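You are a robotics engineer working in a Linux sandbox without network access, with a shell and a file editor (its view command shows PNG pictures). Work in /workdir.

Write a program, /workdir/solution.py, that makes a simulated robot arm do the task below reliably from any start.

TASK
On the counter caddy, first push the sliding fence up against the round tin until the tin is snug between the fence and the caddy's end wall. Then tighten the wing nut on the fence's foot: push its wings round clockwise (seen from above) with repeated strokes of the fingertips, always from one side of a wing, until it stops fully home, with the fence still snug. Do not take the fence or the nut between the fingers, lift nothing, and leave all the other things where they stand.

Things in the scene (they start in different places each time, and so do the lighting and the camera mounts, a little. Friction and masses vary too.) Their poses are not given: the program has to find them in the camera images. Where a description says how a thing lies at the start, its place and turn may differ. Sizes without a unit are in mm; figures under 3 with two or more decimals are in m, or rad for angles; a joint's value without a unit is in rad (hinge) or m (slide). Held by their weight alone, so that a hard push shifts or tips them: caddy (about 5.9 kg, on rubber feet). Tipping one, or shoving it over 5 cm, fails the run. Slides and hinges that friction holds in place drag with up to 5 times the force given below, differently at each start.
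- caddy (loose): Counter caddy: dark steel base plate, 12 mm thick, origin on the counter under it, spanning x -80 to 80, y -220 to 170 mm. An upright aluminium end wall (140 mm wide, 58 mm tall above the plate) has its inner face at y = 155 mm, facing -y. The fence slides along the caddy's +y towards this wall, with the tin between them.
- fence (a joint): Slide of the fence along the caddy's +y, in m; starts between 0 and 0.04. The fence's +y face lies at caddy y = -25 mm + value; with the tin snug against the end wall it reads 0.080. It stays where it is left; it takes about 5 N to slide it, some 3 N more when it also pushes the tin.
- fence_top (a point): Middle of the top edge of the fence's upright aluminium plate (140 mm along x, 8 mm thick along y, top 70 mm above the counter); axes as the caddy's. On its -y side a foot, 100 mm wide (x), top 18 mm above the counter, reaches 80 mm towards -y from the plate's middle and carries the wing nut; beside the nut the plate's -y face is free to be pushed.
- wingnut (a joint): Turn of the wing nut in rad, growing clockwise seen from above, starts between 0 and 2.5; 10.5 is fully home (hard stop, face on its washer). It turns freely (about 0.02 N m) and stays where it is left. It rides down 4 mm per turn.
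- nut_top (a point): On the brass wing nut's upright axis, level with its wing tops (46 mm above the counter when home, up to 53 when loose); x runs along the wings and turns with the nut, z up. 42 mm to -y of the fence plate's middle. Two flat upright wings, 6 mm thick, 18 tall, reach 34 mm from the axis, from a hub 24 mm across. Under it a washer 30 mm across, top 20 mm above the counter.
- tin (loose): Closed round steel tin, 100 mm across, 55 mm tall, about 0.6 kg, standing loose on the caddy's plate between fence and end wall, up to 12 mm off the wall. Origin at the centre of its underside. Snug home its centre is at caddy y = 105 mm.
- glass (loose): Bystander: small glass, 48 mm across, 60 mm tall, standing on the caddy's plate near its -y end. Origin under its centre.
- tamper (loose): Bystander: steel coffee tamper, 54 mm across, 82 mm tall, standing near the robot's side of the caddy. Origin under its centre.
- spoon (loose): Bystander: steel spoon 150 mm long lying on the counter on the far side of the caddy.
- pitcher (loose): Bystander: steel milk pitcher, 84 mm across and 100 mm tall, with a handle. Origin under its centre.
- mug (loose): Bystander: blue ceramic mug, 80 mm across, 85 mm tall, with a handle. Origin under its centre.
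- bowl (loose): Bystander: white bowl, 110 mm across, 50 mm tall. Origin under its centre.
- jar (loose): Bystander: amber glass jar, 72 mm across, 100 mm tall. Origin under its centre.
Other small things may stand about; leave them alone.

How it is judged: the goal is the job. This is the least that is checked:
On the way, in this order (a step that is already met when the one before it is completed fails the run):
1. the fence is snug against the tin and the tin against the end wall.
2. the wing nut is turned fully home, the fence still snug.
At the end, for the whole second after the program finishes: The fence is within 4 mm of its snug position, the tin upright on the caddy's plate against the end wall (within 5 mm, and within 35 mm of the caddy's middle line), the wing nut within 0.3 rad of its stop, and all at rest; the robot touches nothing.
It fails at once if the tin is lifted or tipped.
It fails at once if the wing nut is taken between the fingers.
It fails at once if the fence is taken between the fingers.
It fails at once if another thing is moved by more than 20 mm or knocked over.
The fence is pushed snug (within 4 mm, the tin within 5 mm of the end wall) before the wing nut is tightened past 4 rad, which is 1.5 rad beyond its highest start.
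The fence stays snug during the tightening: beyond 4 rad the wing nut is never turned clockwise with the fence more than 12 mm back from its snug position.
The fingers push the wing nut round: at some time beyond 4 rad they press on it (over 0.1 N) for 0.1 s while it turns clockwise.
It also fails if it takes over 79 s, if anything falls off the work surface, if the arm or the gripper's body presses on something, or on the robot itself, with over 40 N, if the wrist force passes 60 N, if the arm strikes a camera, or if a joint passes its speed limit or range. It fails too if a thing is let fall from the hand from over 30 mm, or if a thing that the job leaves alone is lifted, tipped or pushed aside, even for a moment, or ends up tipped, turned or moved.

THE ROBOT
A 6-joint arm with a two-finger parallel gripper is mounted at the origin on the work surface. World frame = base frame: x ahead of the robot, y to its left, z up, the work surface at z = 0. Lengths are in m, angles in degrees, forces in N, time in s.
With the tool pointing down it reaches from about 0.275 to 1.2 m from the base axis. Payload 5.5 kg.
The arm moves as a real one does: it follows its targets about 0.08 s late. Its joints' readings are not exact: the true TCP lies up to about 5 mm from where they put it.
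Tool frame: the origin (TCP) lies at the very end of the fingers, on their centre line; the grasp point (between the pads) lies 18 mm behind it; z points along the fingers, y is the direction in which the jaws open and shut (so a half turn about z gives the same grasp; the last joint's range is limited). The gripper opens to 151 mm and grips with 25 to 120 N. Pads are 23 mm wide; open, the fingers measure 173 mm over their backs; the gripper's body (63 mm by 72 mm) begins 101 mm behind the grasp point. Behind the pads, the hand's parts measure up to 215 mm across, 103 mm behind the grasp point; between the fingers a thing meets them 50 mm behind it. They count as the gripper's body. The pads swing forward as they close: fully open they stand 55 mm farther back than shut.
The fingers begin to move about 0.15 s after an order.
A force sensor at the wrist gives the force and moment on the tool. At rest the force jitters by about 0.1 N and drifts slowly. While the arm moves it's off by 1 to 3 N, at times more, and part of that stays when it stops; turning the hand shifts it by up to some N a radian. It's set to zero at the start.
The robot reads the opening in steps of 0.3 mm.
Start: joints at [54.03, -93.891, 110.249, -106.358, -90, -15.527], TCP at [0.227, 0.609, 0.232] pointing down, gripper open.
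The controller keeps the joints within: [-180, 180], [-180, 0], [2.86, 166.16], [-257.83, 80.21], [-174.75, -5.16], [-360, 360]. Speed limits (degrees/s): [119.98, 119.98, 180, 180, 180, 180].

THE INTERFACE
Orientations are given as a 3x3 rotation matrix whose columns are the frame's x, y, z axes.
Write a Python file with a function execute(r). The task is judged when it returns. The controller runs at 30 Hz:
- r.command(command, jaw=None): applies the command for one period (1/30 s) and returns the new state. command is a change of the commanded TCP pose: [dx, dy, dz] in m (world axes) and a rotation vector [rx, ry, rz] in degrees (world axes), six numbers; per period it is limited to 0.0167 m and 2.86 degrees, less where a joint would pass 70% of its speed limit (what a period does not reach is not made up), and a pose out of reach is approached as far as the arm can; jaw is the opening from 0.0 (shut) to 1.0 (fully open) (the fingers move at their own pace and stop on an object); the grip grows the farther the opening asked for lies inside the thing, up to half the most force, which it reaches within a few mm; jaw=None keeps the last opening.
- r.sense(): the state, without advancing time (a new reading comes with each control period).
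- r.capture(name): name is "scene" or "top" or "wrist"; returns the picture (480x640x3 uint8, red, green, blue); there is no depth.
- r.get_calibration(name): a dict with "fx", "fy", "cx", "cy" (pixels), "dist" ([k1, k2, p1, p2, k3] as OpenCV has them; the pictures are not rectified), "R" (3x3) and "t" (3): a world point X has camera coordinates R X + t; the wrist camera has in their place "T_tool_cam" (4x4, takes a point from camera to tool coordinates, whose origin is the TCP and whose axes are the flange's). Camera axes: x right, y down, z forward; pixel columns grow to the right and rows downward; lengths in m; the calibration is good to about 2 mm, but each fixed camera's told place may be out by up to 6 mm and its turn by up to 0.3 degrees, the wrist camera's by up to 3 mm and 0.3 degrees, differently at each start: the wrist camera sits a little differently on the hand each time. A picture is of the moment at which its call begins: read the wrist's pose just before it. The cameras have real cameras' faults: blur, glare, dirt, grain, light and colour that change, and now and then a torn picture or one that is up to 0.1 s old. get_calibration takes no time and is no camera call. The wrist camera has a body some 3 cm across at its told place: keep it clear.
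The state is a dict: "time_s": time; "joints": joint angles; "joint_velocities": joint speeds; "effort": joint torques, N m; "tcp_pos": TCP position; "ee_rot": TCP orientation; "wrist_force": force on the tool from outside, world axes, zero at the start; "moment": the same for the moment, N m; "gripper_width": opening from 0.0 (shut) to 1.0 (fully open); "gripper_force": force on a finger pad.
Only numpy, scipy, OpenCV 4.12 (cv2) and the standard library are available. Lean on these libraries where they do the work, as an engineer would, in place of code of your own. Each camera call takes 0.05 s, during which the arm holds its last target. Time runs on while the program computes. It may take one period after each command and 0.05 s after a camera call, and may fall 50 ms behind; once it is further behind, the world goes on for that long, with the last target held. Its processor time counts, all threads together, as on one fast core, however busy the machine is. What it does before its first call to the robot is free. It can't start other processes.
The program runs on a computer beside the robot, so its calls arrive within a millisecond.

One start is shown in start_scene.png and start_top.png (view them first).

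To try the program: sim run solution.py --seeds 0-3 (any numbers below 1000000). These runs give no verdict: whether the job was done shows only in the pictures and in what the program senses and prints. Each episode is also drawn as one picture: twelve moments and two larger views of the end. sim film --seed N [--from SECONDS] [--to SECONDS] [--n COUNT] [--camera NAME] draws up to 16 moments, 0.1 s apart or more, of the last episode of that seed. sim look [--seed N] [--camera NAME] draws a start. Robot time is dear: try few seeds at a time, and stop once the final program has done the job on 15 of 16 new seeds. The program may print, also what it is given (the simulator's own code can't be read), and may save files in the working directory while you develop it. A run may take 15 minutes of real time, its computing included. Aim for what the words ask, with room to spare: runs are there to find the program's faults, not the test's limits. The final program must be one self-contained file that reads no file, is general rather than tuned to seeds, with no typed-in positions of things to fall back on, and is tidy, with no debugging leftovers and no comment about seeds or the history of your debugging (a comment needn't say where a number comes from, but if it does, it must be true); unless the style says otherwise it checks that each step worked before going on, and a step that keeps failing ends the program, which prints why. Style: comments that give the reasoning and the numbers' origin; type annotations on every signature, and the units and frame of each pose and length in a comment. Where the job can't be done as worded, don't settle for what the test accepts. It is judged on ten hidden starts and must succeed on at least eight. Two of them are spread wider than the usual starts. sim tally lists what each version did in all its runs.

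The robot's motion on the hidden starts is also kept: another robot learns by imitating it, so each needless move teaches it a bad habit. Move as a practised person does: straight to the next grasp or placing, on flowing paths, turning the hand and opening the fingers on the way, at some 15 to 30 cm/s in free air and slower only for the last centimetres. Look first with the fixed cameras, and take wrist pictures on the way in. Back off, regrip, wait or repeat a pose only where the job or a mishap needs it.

View /workdir/start_scene.png

View /workdir/start_top.png

```bash
cd /workdir; ls -la; sim --help; sim run --help; sim look --help; sim film --help; nproc; python3 -V
```

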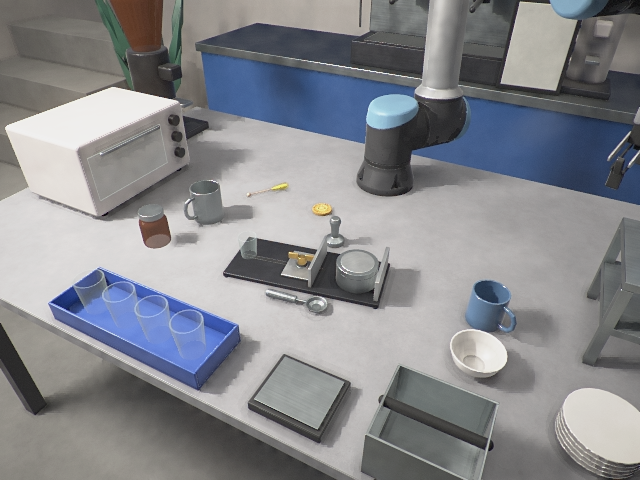

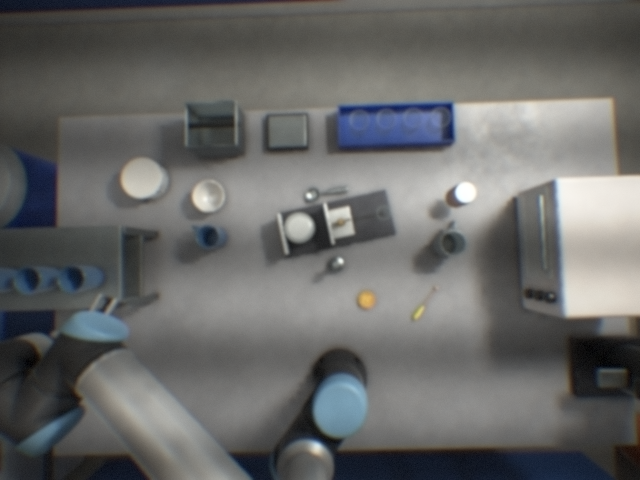

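```text
total 760
drwxr-xr-x  3 agent agent   4096 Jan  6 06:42 .
drwxr-xr-x 23 root  root    4096 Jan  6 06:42 ..
drwxr-xr-x  2 agent agent   4096 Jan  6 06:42 pics
-rw-r--r--  1 agent agent 416532 Jan  1  1970 start_scene.png
-rw-r--r--  1 agent agent 348124 Jan  1  1970 start_top.png
usage: sim [-h] {run,look,film,tally} ...

positional arguments:
  {run,look,film,tally}

options:
  -h, --help            show this help message and exit
usage: sim run [-h] [--seeds SEEDS] [--film] program

positional arguments:
  program

options:
  -h, --help     show this help message and exit
  --seeds SEEDS
  --film
usage: sim look [-h] [--seed SEED] [--camera CAMERA]

options:
  -h, --help       show this help message and exit
  --seed SEED
  --camera CAMERA
usage: sim film [-h] [--seed SEED] [--from START] [--to STOP] [--n N]
                [--camera CAMERA]

options:
  -h, --help       show this help message and exit
  --seed SEED
  --from START
  --to STOP
  --n N
  --camera CAMERA
4
Python 3.13.15
```

```bash
cd /workdir; mkdir -p d; cat > probe.py <<'E'
import numpy as np, cv2, pickle, time
def execute(r):
    s=r.sense(); out={'s':s}
    for n in ('scene','top','wrist'):
        out[n]=r.capture(n); out['c'+n]=r.get_calibration(n)
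    print(s); 
    for n in ('scene','top','wrist'): print(out['c'+n])
    pickle.dump(out,open('d/p%d.pkl'%(time.time_ns()//1000000),'wb'))
E
sim run probe.py --seeds 0; ls d pics; sim look --seed 1; sim look --seed 2 --camera top; ls pics; python3 -c "import cv2,scipy,matplotlib"
```

```text
seed 0: ran (1.45 s)
  peaks (forces smoothed over 0.04 s; joint_speed as a share of its limit): {'wrist_N': 0.03, 'joint_speed': 0.0}
  printed:
    {'time_s': 0.0, 'joints': array([  54.02985279,  -93.89061739,  110.24866371, -106.35814165,
            -90.00013315,  -15.52733073]), 'joint_velocities': array([ 0.04830817, -0.02884355, -0.10378622, -0.01615516, -0.08647289,
           -0.00419886]), 'effort': array([ 3.33307444e-03, -4.05165673e+01, -4.72601356e+01, -4.54692068e+00,
            1.11270858e-02,  1.51840807e-03]), 'tcp_pos': array([0.22704064, 0.60907465, 0.23200965]), 'ee_rot': array([[ 3.49272370e-01,  9.37021244e-01,  2.85804250e-06],
           [ 9.37021244e-01, -3.49272370e-01, -1.83817062e-08],
           [ 9.81011230e-07,  2.68446676e-06, -1.00000000e+00]]), 'wrist_force': array([0., 0., 0.]), 'moment': array([-3.32794513e-05, -4.68252512e-04,  2.83250814e-04]), 'gripper_force': 0.0, 'gripper_width': 0.9995888594164458}
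    {'fx': 462.02, 'fy': 462.15999999999997, 'cx': 323.15333333333336, 'cy': 241.62666666666667, 'dist': array([ 5.900e-03, -4.444e-02, -1.500e-04, -7.000e-05,  3.001e-02]), 'R': array([[-0.43598322,  0.89992025,  0.00788562],
           [ 0.55661811,  0.27652863, -0.7833953 ],
           [-0.70717389, -0.33715792, -0.62147375]]), 't': array([ 0.18751647, -0.22412253,  1.53434933])}
    {'fx': 348.29333333333335, 'fy': 348.29333333333335, 'cx': 329.15333333333336, 'cy': 239.01999999999998, 'dist': array([0., 0., 0., 0., 0.]), 'R': array([[-0.00734538, -0.99997096,  0.00203034],
           [-0.99538839,  0.00711748, -0.09566241],
           [ 0.09564518, -0.00272365, -0.99541176]]), 't': array([0.01139471, 0.49987934, 1.16419407])}
    {'fx': 433.71, 'fy': 433.22, 'cx': 323.03, 'cy': 239.6, 'dist': array([-5.458e-02,  6.029e-02,  8.000e-05,  9.400e-04, -1.958e-02]), 'T_tool_cam': array([[-8.66574848e-04, -9.45343059e-01, -3.26076295e-01,
             8.90552871e-02],
           [ 9.99999464e-01, -6.34164735e-04, -8.19044982e-04,
            -9.43849189e-03],
           [ 5.67492402e-04, -3.26076830e-01,  9.45343101e-01,
            -2.23040114e-01],
           [ 0.00000000e+00,  0.00000000e+00,  0.00000000e+00,
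             1.00000000e+00]])}
1 run
d:
p1799217799478.pkl

pics:
picture: /workdir/pics/look_1.png
picture: /workdir/pics/look_2.png
look_1.png
look_2.png
Traceback (most recent call last):
  File "<string>", line 1, in <module>
    import cv2,scipy,matplotlib
ModuleNotFoundError: No module named 'matplotlib'
```

```bash
cd /workdir; sim run probe.py --seeds 1-11 >/dev/null; cat > m.py <<'E'
import pickle,glob,cv2,numpy as np
P=[pickle.load(open(f,'rb')) for f in sorted(glob.glob('d/p*.pkl'))]
for n,box in (('top',(220,130,460,310)),('scene',(170,170,470,395))):
    T=[cv2.resize(p[n][box[1]:box[3],box[0]:box[2],::-1],(480,360),interpolation=cv2.INTER_CUBIC) for p in P]
    cv2.imwrite('pics/m_%s.png'%n,np.vstack([np.hstack(T[i:i+4]) for i in range(0,12,4)]))
cv2.imwrite('pics/w.png',P[0]['wrist'][...,::-1])
for p in P: print(p['s']['tcp_pos'].round(3), p['s']['joints'].round(0))
E
python3 m.py
```

View /workdir/pics/m_top.png

View /workdir/pics/m_scene.png

View /workdir/pics/w.png

```text
[0.227 0.609 0.232] [  54.  -94.  110. -106.  -90.  -16.]
[0.227 0.609 0.232] [  54.  -94.  110. -106.  -90.  -16.]
[0.227 0.609 0.232] [  54.  -94.  110. -106.  -90.  -16.]
[0.227 0.609 0.232] [  54.  -94.  110. -106.  -90.  -16.]
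[0.227 0.609 0.232] [  54.  -94.  110. -106.  -90.  -16.]
[0.227 0.609 0.232] [  54.  -94.  110. -106.  -90.  -16.]
[0.227 0.609 0.232] [  54.  -94.  110. -106.  -90.  -16.]
[0.227 0.609 0.232] [  54.  -94.  110. -106.  -90.  -16.]
[0.227 0.609 0.232] [  54.  -94.  110. -106.  -90.  -16.]
[0.227 0.609 0.232] [  54.  -94.  110. -106.  -90.  -16.]
[0.227 0.609 0.232] [  54.  -94.  110. -106.  -90.  -16.]
[0.227 0.609 0.232] [  54.  -94.  110. -106.  -90.  -16.]
```

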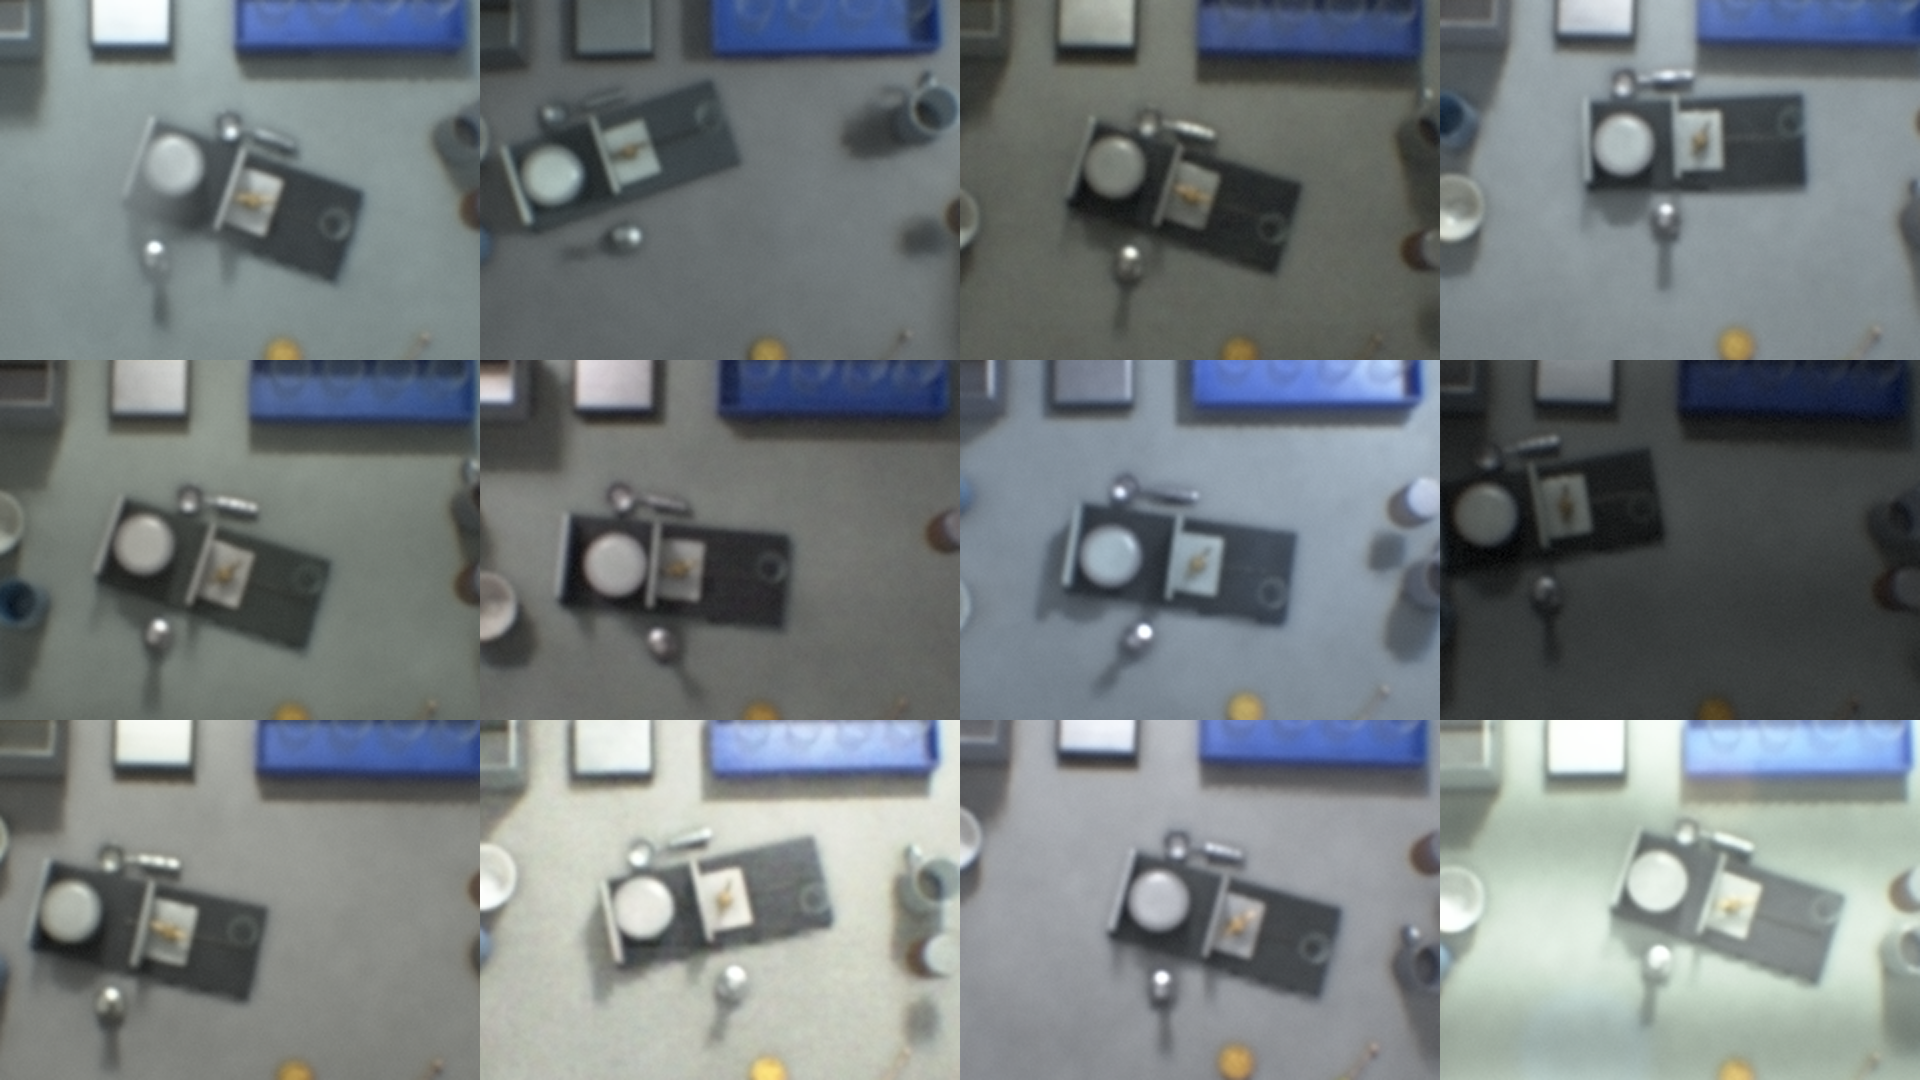

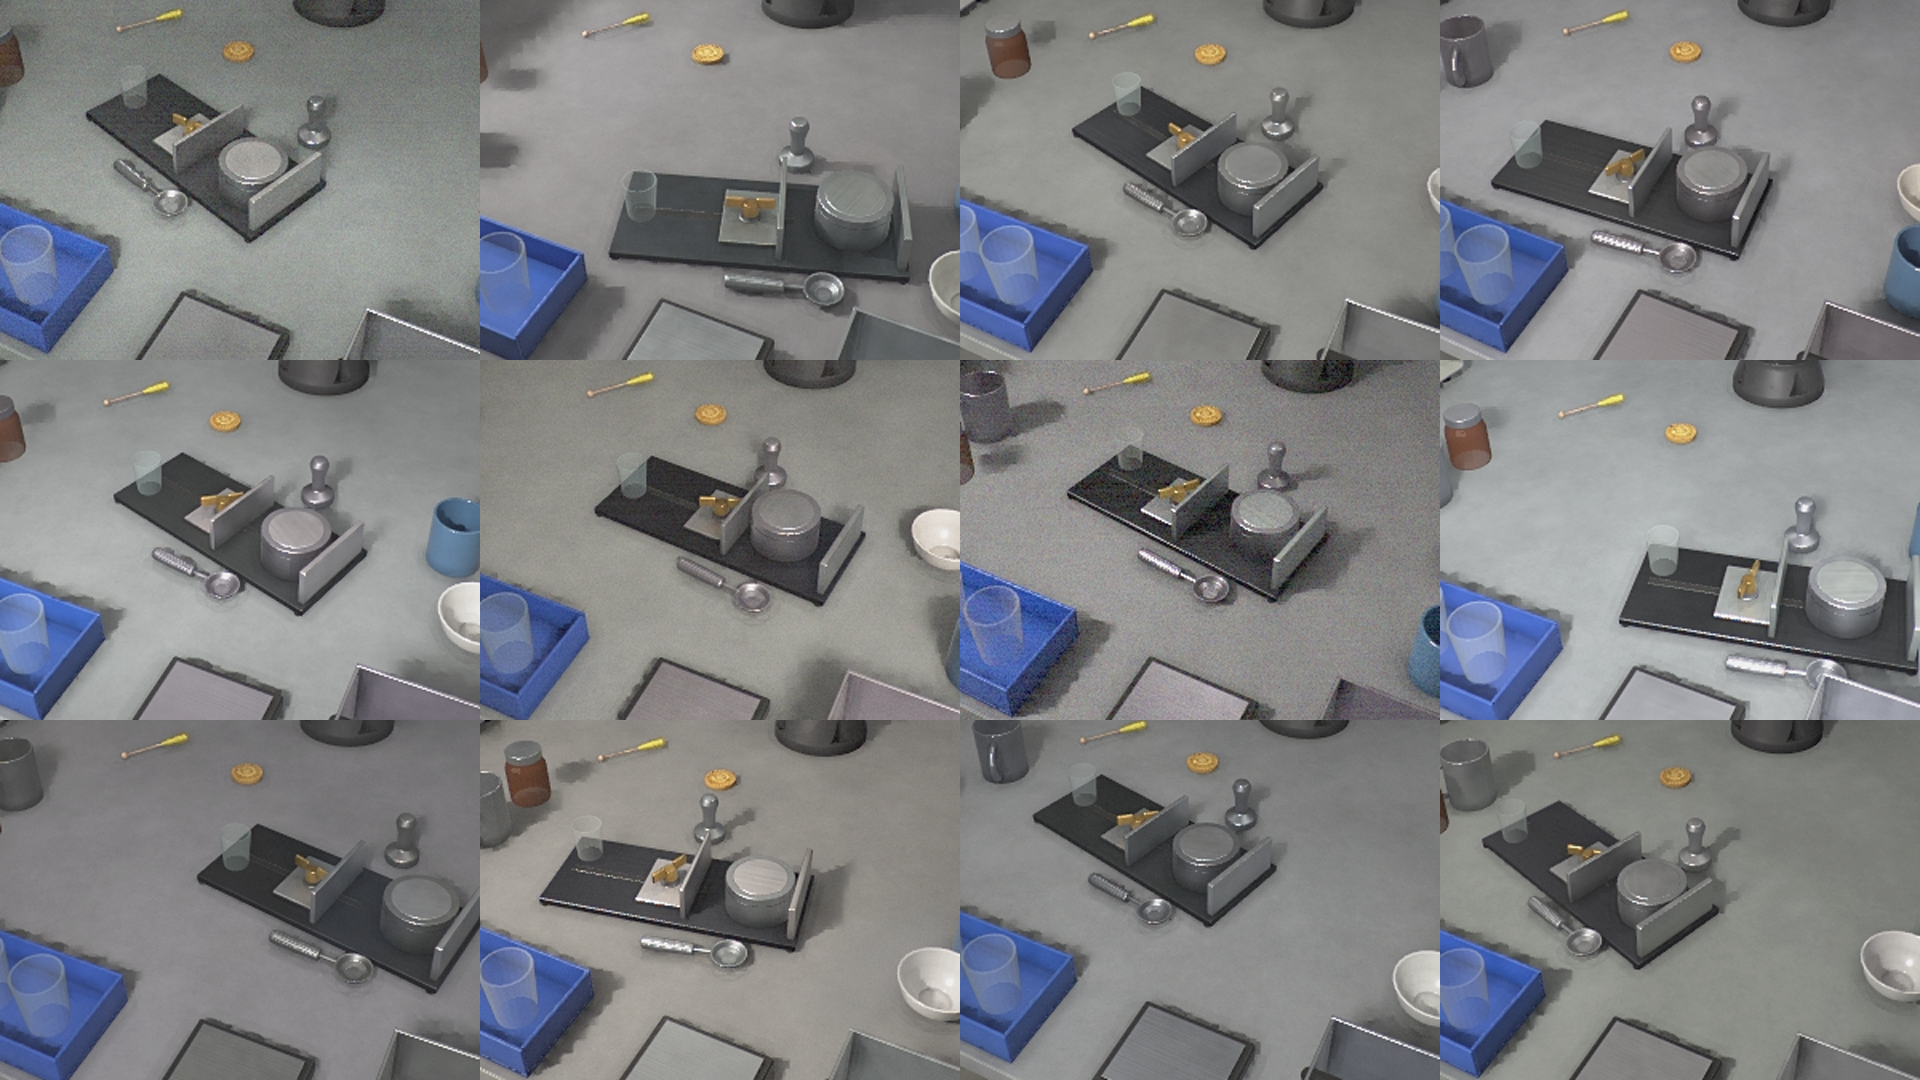

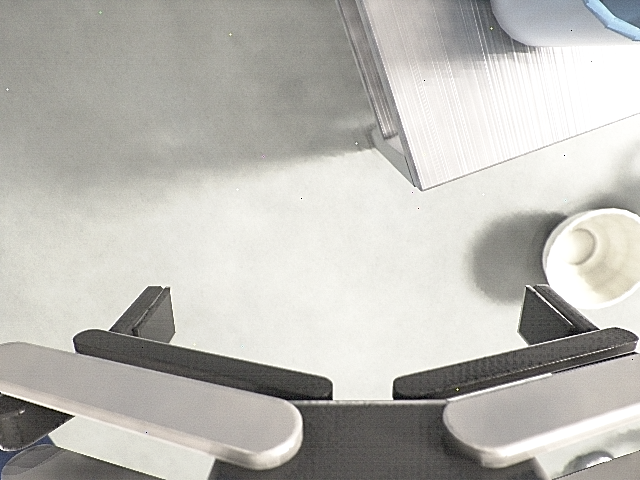

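```bash
cd /workdir; cat > vis0.py <<'E'
import numpy as np, cv2
class View:
    def __init__(s,img,cal,R=None,t=None):
        s.img=img; s.K=np.array([[cal['fx'],0,cal['cx']],[0,cal['fy'],cal['cy']],[0,0,1]]); s.d=np.asarray(cal['dist'],float)
        s.R=np.asarray(cal['R'] if R is None else R); s.t=np.asarray(cal['t'] if t is None else t)
        s.lum=np.log(cv2.cvtColor(img,cv2.COLOR_RGB2GRAY).astype(np.float32)+10)
    def proj(s,P):
        c=P@s.R.T+s.t; x=c[...,0]/c[...,2]; y=c[...,1]/c[...,2]; r=x*x+y*y; k1,k2,p1,p2,k3=s.d
        f=1+r*(k1+r*(k2+r*k3))
        return np.stack([(x*f+2*p1*x*y+p2*(r+2*x*x))*s.K[0,0]+s.K[0,2],(y*f+p1*(r+2*y*y)+2*p2*x*y)*s.K[1,1]+s.K[1,2]],-1)
    def sample(s,im,P):
        return cv2.remap(im,s.proj(P).astype(np.float32),None,cv2.INTER_LINEAR,borderMode=cv2.BORDER_REPLICATE)
def rot(a): c,s=np.cos(a),np.sin(a); return np.array([[c,-s,0],[s,c,0],[0,0,1]])
def line(a,b,n): return np.linspace(a,b,n)
def coarse(top,scene):
    C=0.005; xs=np.arange(0.1,1.0,C); ys=np.arange(-0.6,0.6,C)
    X,Y=np.meshgrid(xs,ys,indexing='ij')
    def grad(v,z):
        L=cv2.GaussianBlur(v.sample(v.lum,np.stack([X,Y,np.full_like(X,z)],-1)),(0,0),1.0)
        gx=cv2.Sobel(L,-1,0,1)/8; gy=cv2.Sobel(L,-1,1,0)/8; n=np.hypot(gx,gy)+0.04
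        return np.stack([gx/n,gy/n],-1)
    low=grad(top,0.012)+grad(scene,0.008); high=grad(top,0.068)
    E=[]
    for s in(-1,1):
        for y in np.arange(-.21,.161,.02): E.append((0,s*.08,y,s,0))
    for x in np.arange(-.07,.071,.014): E.append((0,x,-.22,0,-1)); E.append((1,x,.152,0,1))
    for a in np.arange(0,6.28,.4): E.append((1,.05*np.cos(a),.099+.05*np.sin(a),-np.cos(a),-np.sin(a)))
    E=np.array(E); m=48; best=[]
    G=[(np.ascontiguousarray(g[...,0]),np.ascontiguousarray(g[...,1])) for g in(low,high)]
    H,W=X.shape
    for yaw in np.radians(np.arange(-60,61,3)):
        R=rot(yaw)[:2,:2]; p=np.rint(E[:,1:3]@R.T/C).astype(int)+m; n=(E[:,3:]@R.T).astype(np.float32)
        S=np.zeros((H-2*m,W-2*m),np.float32)
        for k,(i,j),(a,b) in zip(E[:,0].astype(int),p,n):
            S+=a*G[k][0][i:i+H-2*m,j:j+W-2*m]+b*G[k][1][i:i+H-2*m,j:j+W-2*m]
        i,j=np.unravel_index(S.argmax(),S.shape); best.append((S[i,j]/len(E),xs[i+m],ys[j+m],yaw))
    return max(best),best
if __name__=='__main__':
    import pickle,glob,time
    for f in sorted(glob.glob('d/p*.pkl')):
        p=pickle.load(open(f,'rb')); t=time.time()
        b,al=coarse(View(p['top'],p['ctop']),View(p['scene'],p['cscene']))
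        print(np.round(b,3),np.degrees(b[3]).round(),round(time.time()-t,3),max(a[0] for a in al if abs(a[3]-b[3])>.25))
E
python3 vis0.py
```

```text
[ 0.862  0.54  -0.01  -0.367] -21.0 0.09 0.43485156
[0.869 0.615 0.18  0.314] 18.0 0.083 0.41067424
[ 1.068  0.555  0.025 -0.314] -18.0 0.082 0.46847907
[1.046 0.62  0.    0.052] 3.0 0.091 0.45810655
[ 1.086  0.525  0.06  -0.314] -18.0 0.088 0.47763935
[ 0.971  0.525  0.07  -0.105] -6.0 0.089 0.49760818
[ 1.03   0.515  0.03  -0.157] -9.0 0.101 0.55490214
[0.896 0.605 0.215 0.209] 12.0 0.077 0.44998893
[ 1.122  0.515  0.18  -0.209] -12.0 0.084 0.46231562
[1.017 0.57  0.01  0.157] 9.0 0.087 0.4265226
[ 1.136  0.515 -0.05  -0.262] -15.0 0.088 0.48268428
[ 0.853  0.565 -0.07  -0.314] -18.0 0.094 0.4143797
```

```bash
cd /workdir; (sed '/^if __name__/,$d' vis0.py; cat <<'E'
import pickle,time
from scipy.spatial.transform import Rotation as Ro
def execute(r):
    s=r.sense(); out={'ims':[]}
    for n in ('scene','top','wrist'): out['c'+n]=r.get_calibration(n)
    for n in ('scene','top'): out[n]=r.capture(n)
    b,_=coarse(View(out['top'],out['ctop']),View(out['scene'],out['cscene'])); out['b']=b
    Rc=rot(b[3]); o=np.array([b[1],b[2],0]); cur=[s['tcp_pos'].copy(),s['ee_rot'].copy()]
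    Rt=Rc@np.array([[0,1,0],[1,0,0],[0,0,-1.]])
    def go(p,T):
        p=o+Rc@np.array(p); d=p-cur[0]; w=Ro.from_matrix(Rt@cur[1].T).as_rotvec(degrees=True)
        u=np.linspace(0,1,int(T*30)+1); u=u*u*(3-2*u)
        for k in np.diff(u): r.command(np.r_[d*k,w*k],0.0)
        cur[:]=[p,Rt]
        for i in range(10): s=r.command(np.zeros(6))
        out['ims'].append((s,r.capture('wrist'),r.capture('scene'))); print(s['tcp_pos']-p,s['wrist_force'],s['gripper_width'],s['gripper_force'])
    go([.055,-.07,.15],3.2); go([.055,-.07,.105],.6); go([0,-.07,.105],.6)
    pickle.dump(out,open('d/h%d.pkl'%(time.time_ns()//1000000),'wb'))
E
) > probe2.py; sim run probe2.py --seeds 0-2; cat > m.py <<'E'
import pickle,glob,cv2,numpy as np
P=[pickle.load(open(f,'rb')) for f in sorted(glob.glob('d/h*.pkl'))]
cv2.imwrite('pics/w.png',np.vstack([np.hstack([i[1] for i in p['ims']]) for p in P])[...,::-1])
cv2.imwrite('pics/w2.png',np.hstack([cv2.resize(p['ims'][2][2][100:340,230:430],None,fx=3,fy=3,interpolation=cv2.INTER_CUBIC) for p in P])[...,::-1])
E
python3 m.py
```

View /workdir/pics/w.png

View /workdir/pics/w2.png

```text
seed 0: ran (7.1 s)
  peaks (forces smoothed over 0.04 s; joint_speed as a share of its limit): {'wrist_N': 1.22, 'joint_speed': 0.39}
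  printed:
    [ 1.23516967e-06 -6.41912637e-06 -3.72807386e-06] [-0.38886229  0.14374593 -0.25475479] 0.0 0.0
    [-3.36780993e-06  2.05195842e-06 -9.37948309e-06] [-0.16902926 -0.12142271 -0.34299391] -0.0 0.0
    [-4.58404124e-07  1.94327195e-06  1.07375384e-05] [-0.09043306  0.12656373 -0.0690612 ] 0.0 0.0
seed 1: ran (7.1 s)
  peaks (forces smoothed over 0.04 s; joint_speed as a share of its limit): {'wrist_N': 1.2, 'joint_speed': 0.26}
  printed:
    [ 2.30016788e-06 -6.62503039e-06 -6.06968094e-06] [0.30818692 0.73335527 0.12958744] 0.0 0.0
    [-4.16786480e-06 -2.36456895e-06 -1.20352643e-05] [ 0.10532357  0.41073368 -0.11357848] 0.0 0.0
    [-2.49524448e-06 -5.38023929e-06  1.07982823e-05] [0.38272373 0.42057434 0.0936699 ] 0.0 0.0
seed 2: ran (7.1 s)
  peaks (forces smoothed over 0.04 s; joint_speed as a share of its limit): {'wrist_N': 1.21, 'joint_speed': 0.36}
  printed:
    [ 1.07376004e-06 -5.85539678e-06 -5.36760036e-06] [0.268003   0.00917348 0.07428145] 0.0 0.0
    [-8.72938410e-07  1.92444183e-06 -8.78512059e-06] [0.41281498 0.00746132 0.31154308] 0.0 0.0
    [1.15981099e-06 1.71121895e-06 1.18673845e-05] [ 0.00208562 -0.15078088  0.22456436] -0.0 0.0
seed 0 drawn, picture: /workdir/pics/film_15_0.png
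seed 1 drawn, picture: /workdir/pics/film_15_1.png
seed 2 drawn, picture: /workdir/pics/film_15_2.png
3 run
```

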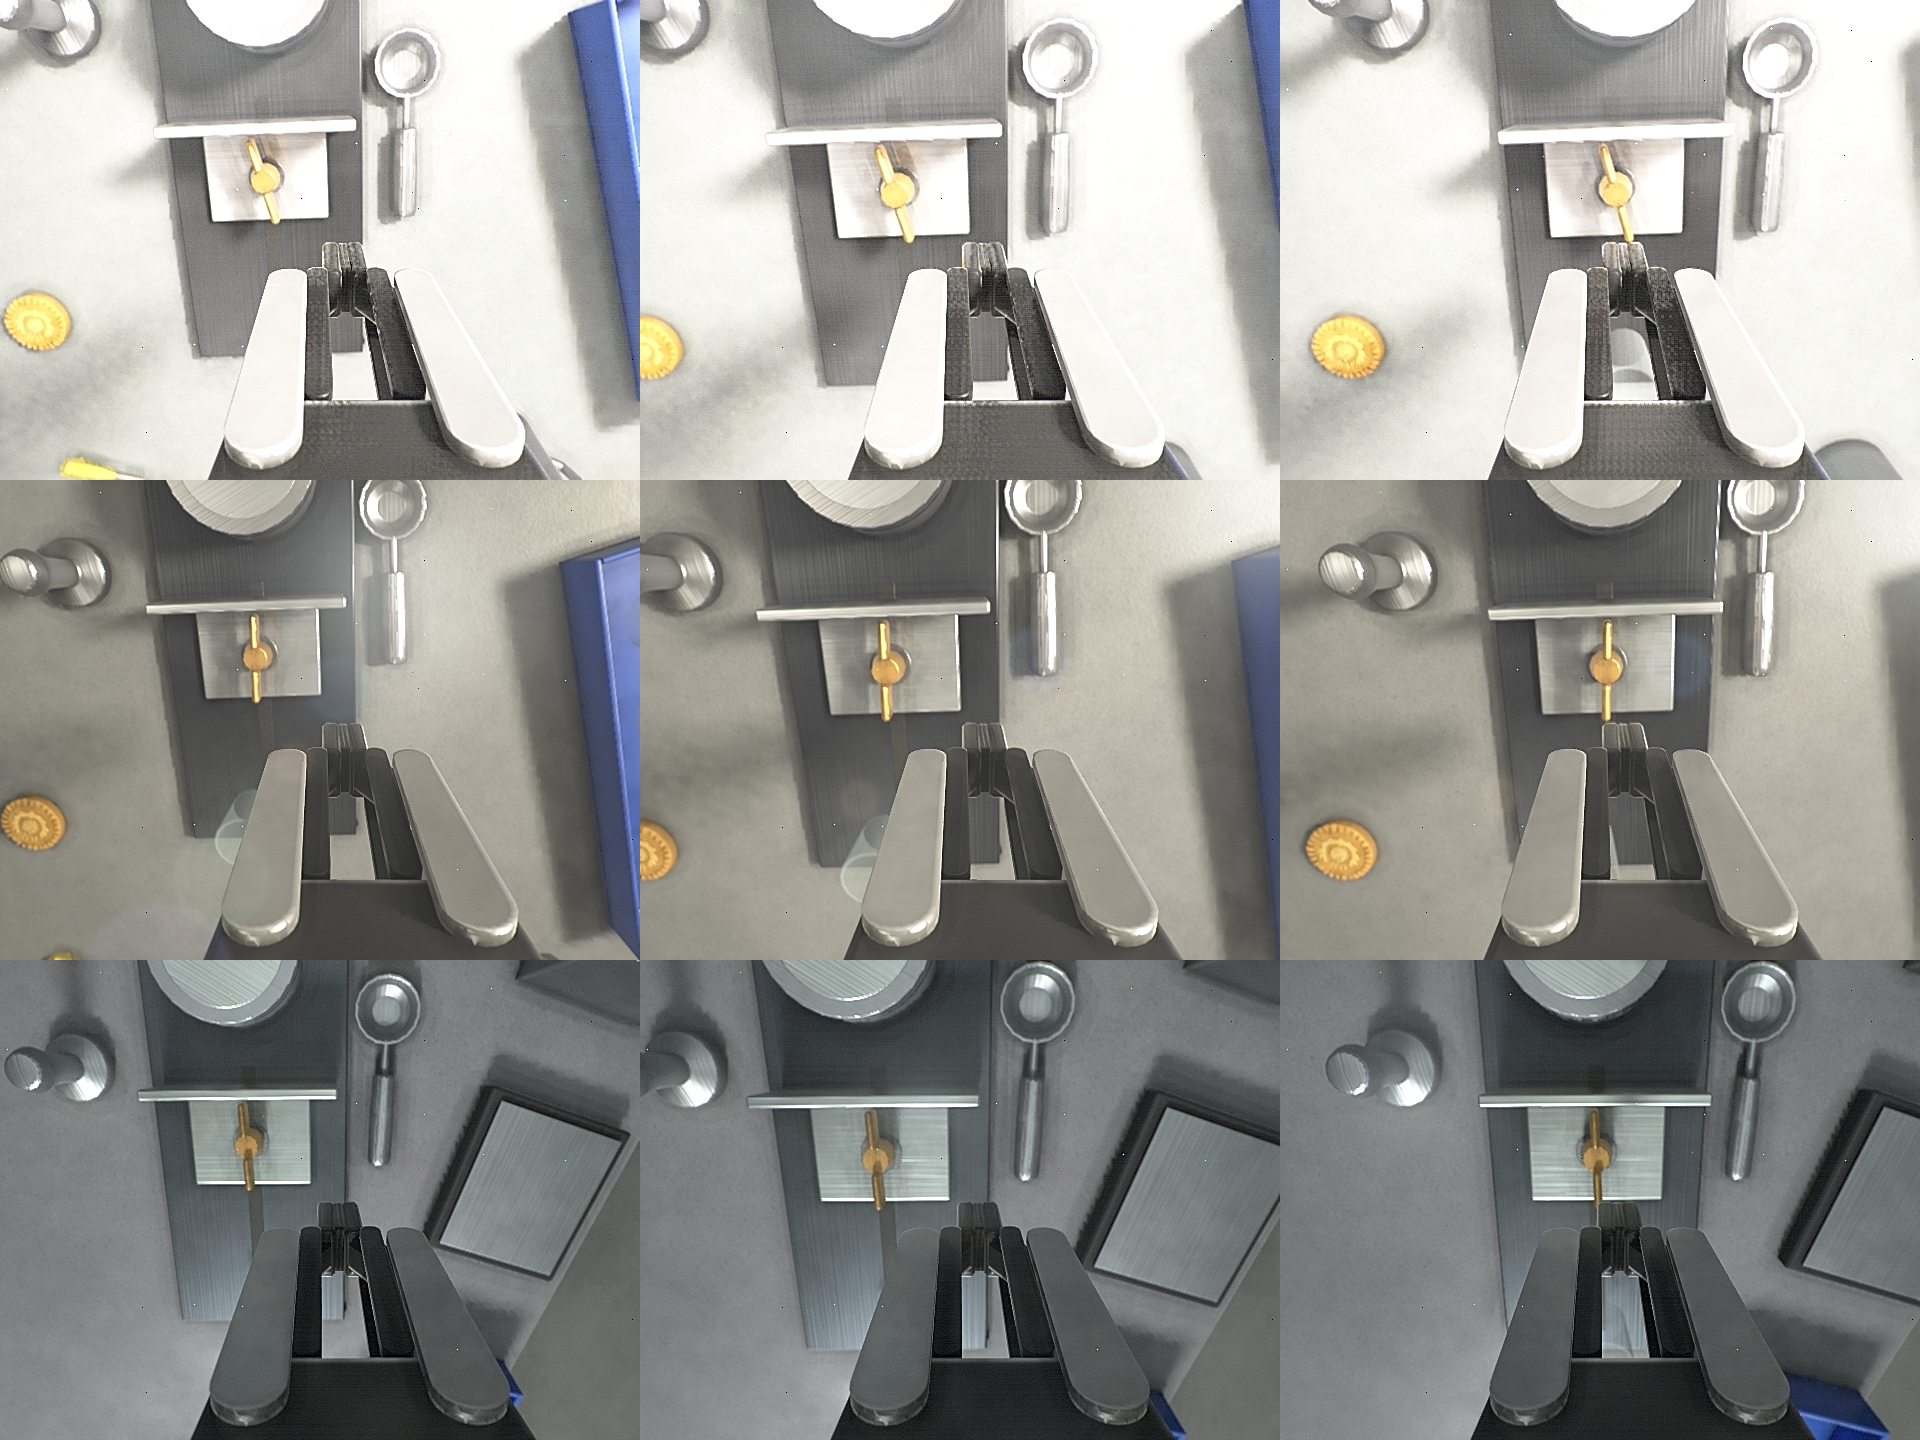

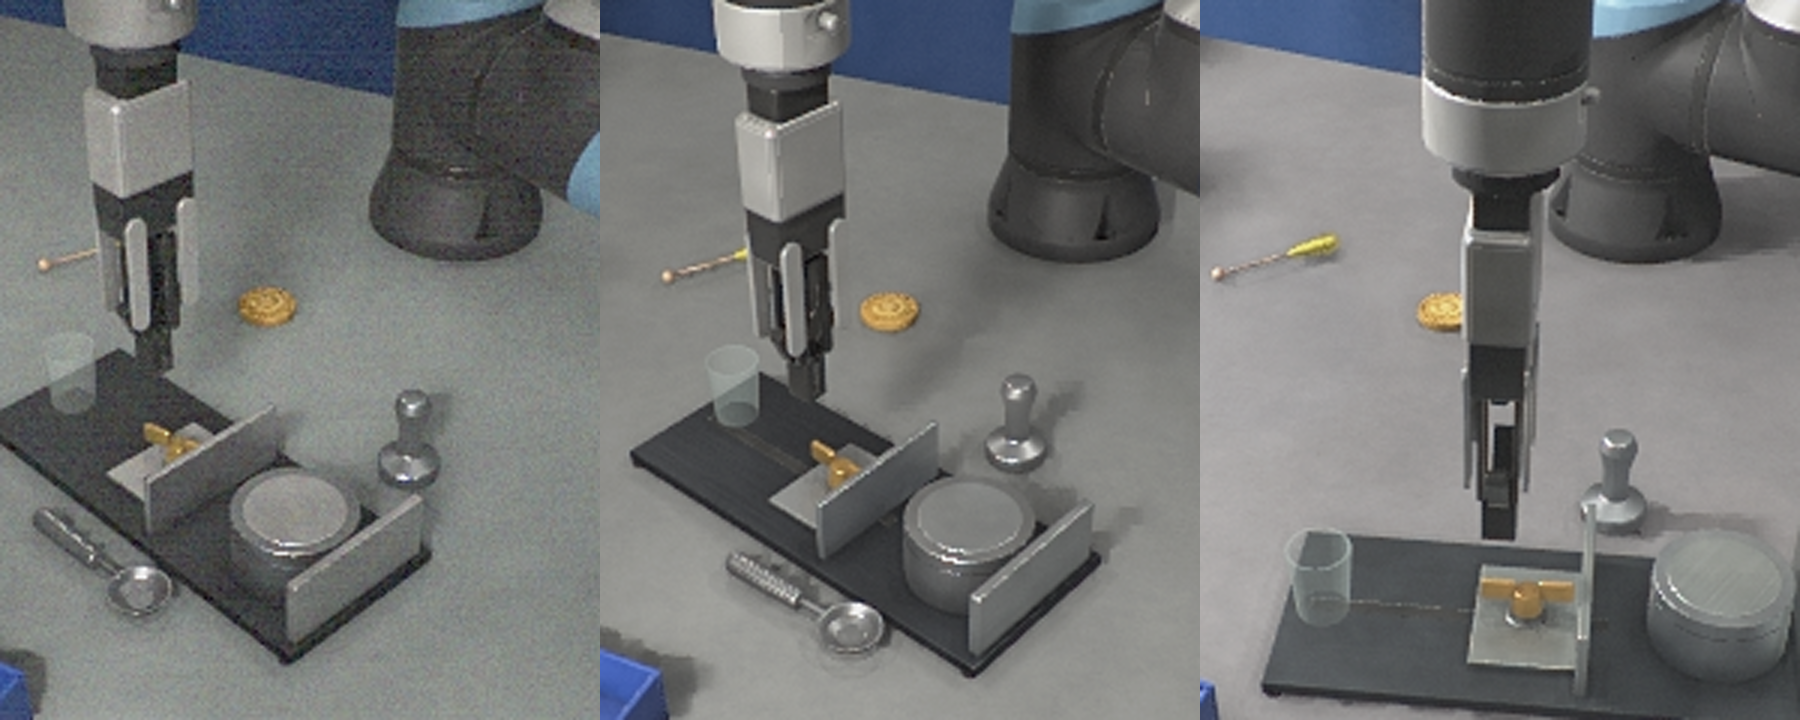

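```bash
cd /workdir; cat > t1.py <<'E'
import pickle,glob,cv2,numpy as np
from vis0 import *
T=[]
for f in sorted(glob.glob('d/h*.pkl')):
    p=pickle.load(open(f,'rb')); c=p['cwrist']; M=np.linalg.inv(c['T_tool_cam']); print(c['T_tool_cam'][:3,3])
    v=View(p['ims'][0][1],c,M[:3,:3],M[:3,3]); row=[]
    for x in (.0115,.02):
        Y,Z=np.meshgrid(np.arange(-.05,.05,.00025),np.arange(.01,-.1,-.00025))
        im=v.sample(v.img,np.stack([np.full_like(Y,x),Y,Z],-1))
        im=(255*(im/255.)**.6).astype(np.uint8)
        im[:,200]=(255,0,0); im[::40,::4]=(0,255,0); im[::4,::40]=(0,255,0); row.append(im)
    T.append(np.vstack(row))
cv2.imwrite('pics/w.png',np.hstack(T)[...,::-1])
E
python3 t1.py
```

View /workdir/pics/w.png

```text
[ 0.08905529 -0.00943849 -0.22304011]
[ 0.08905566 -0.0094432  -0.22303765]
[ 0.0890553  -0.00943873 -0.22303991]
```

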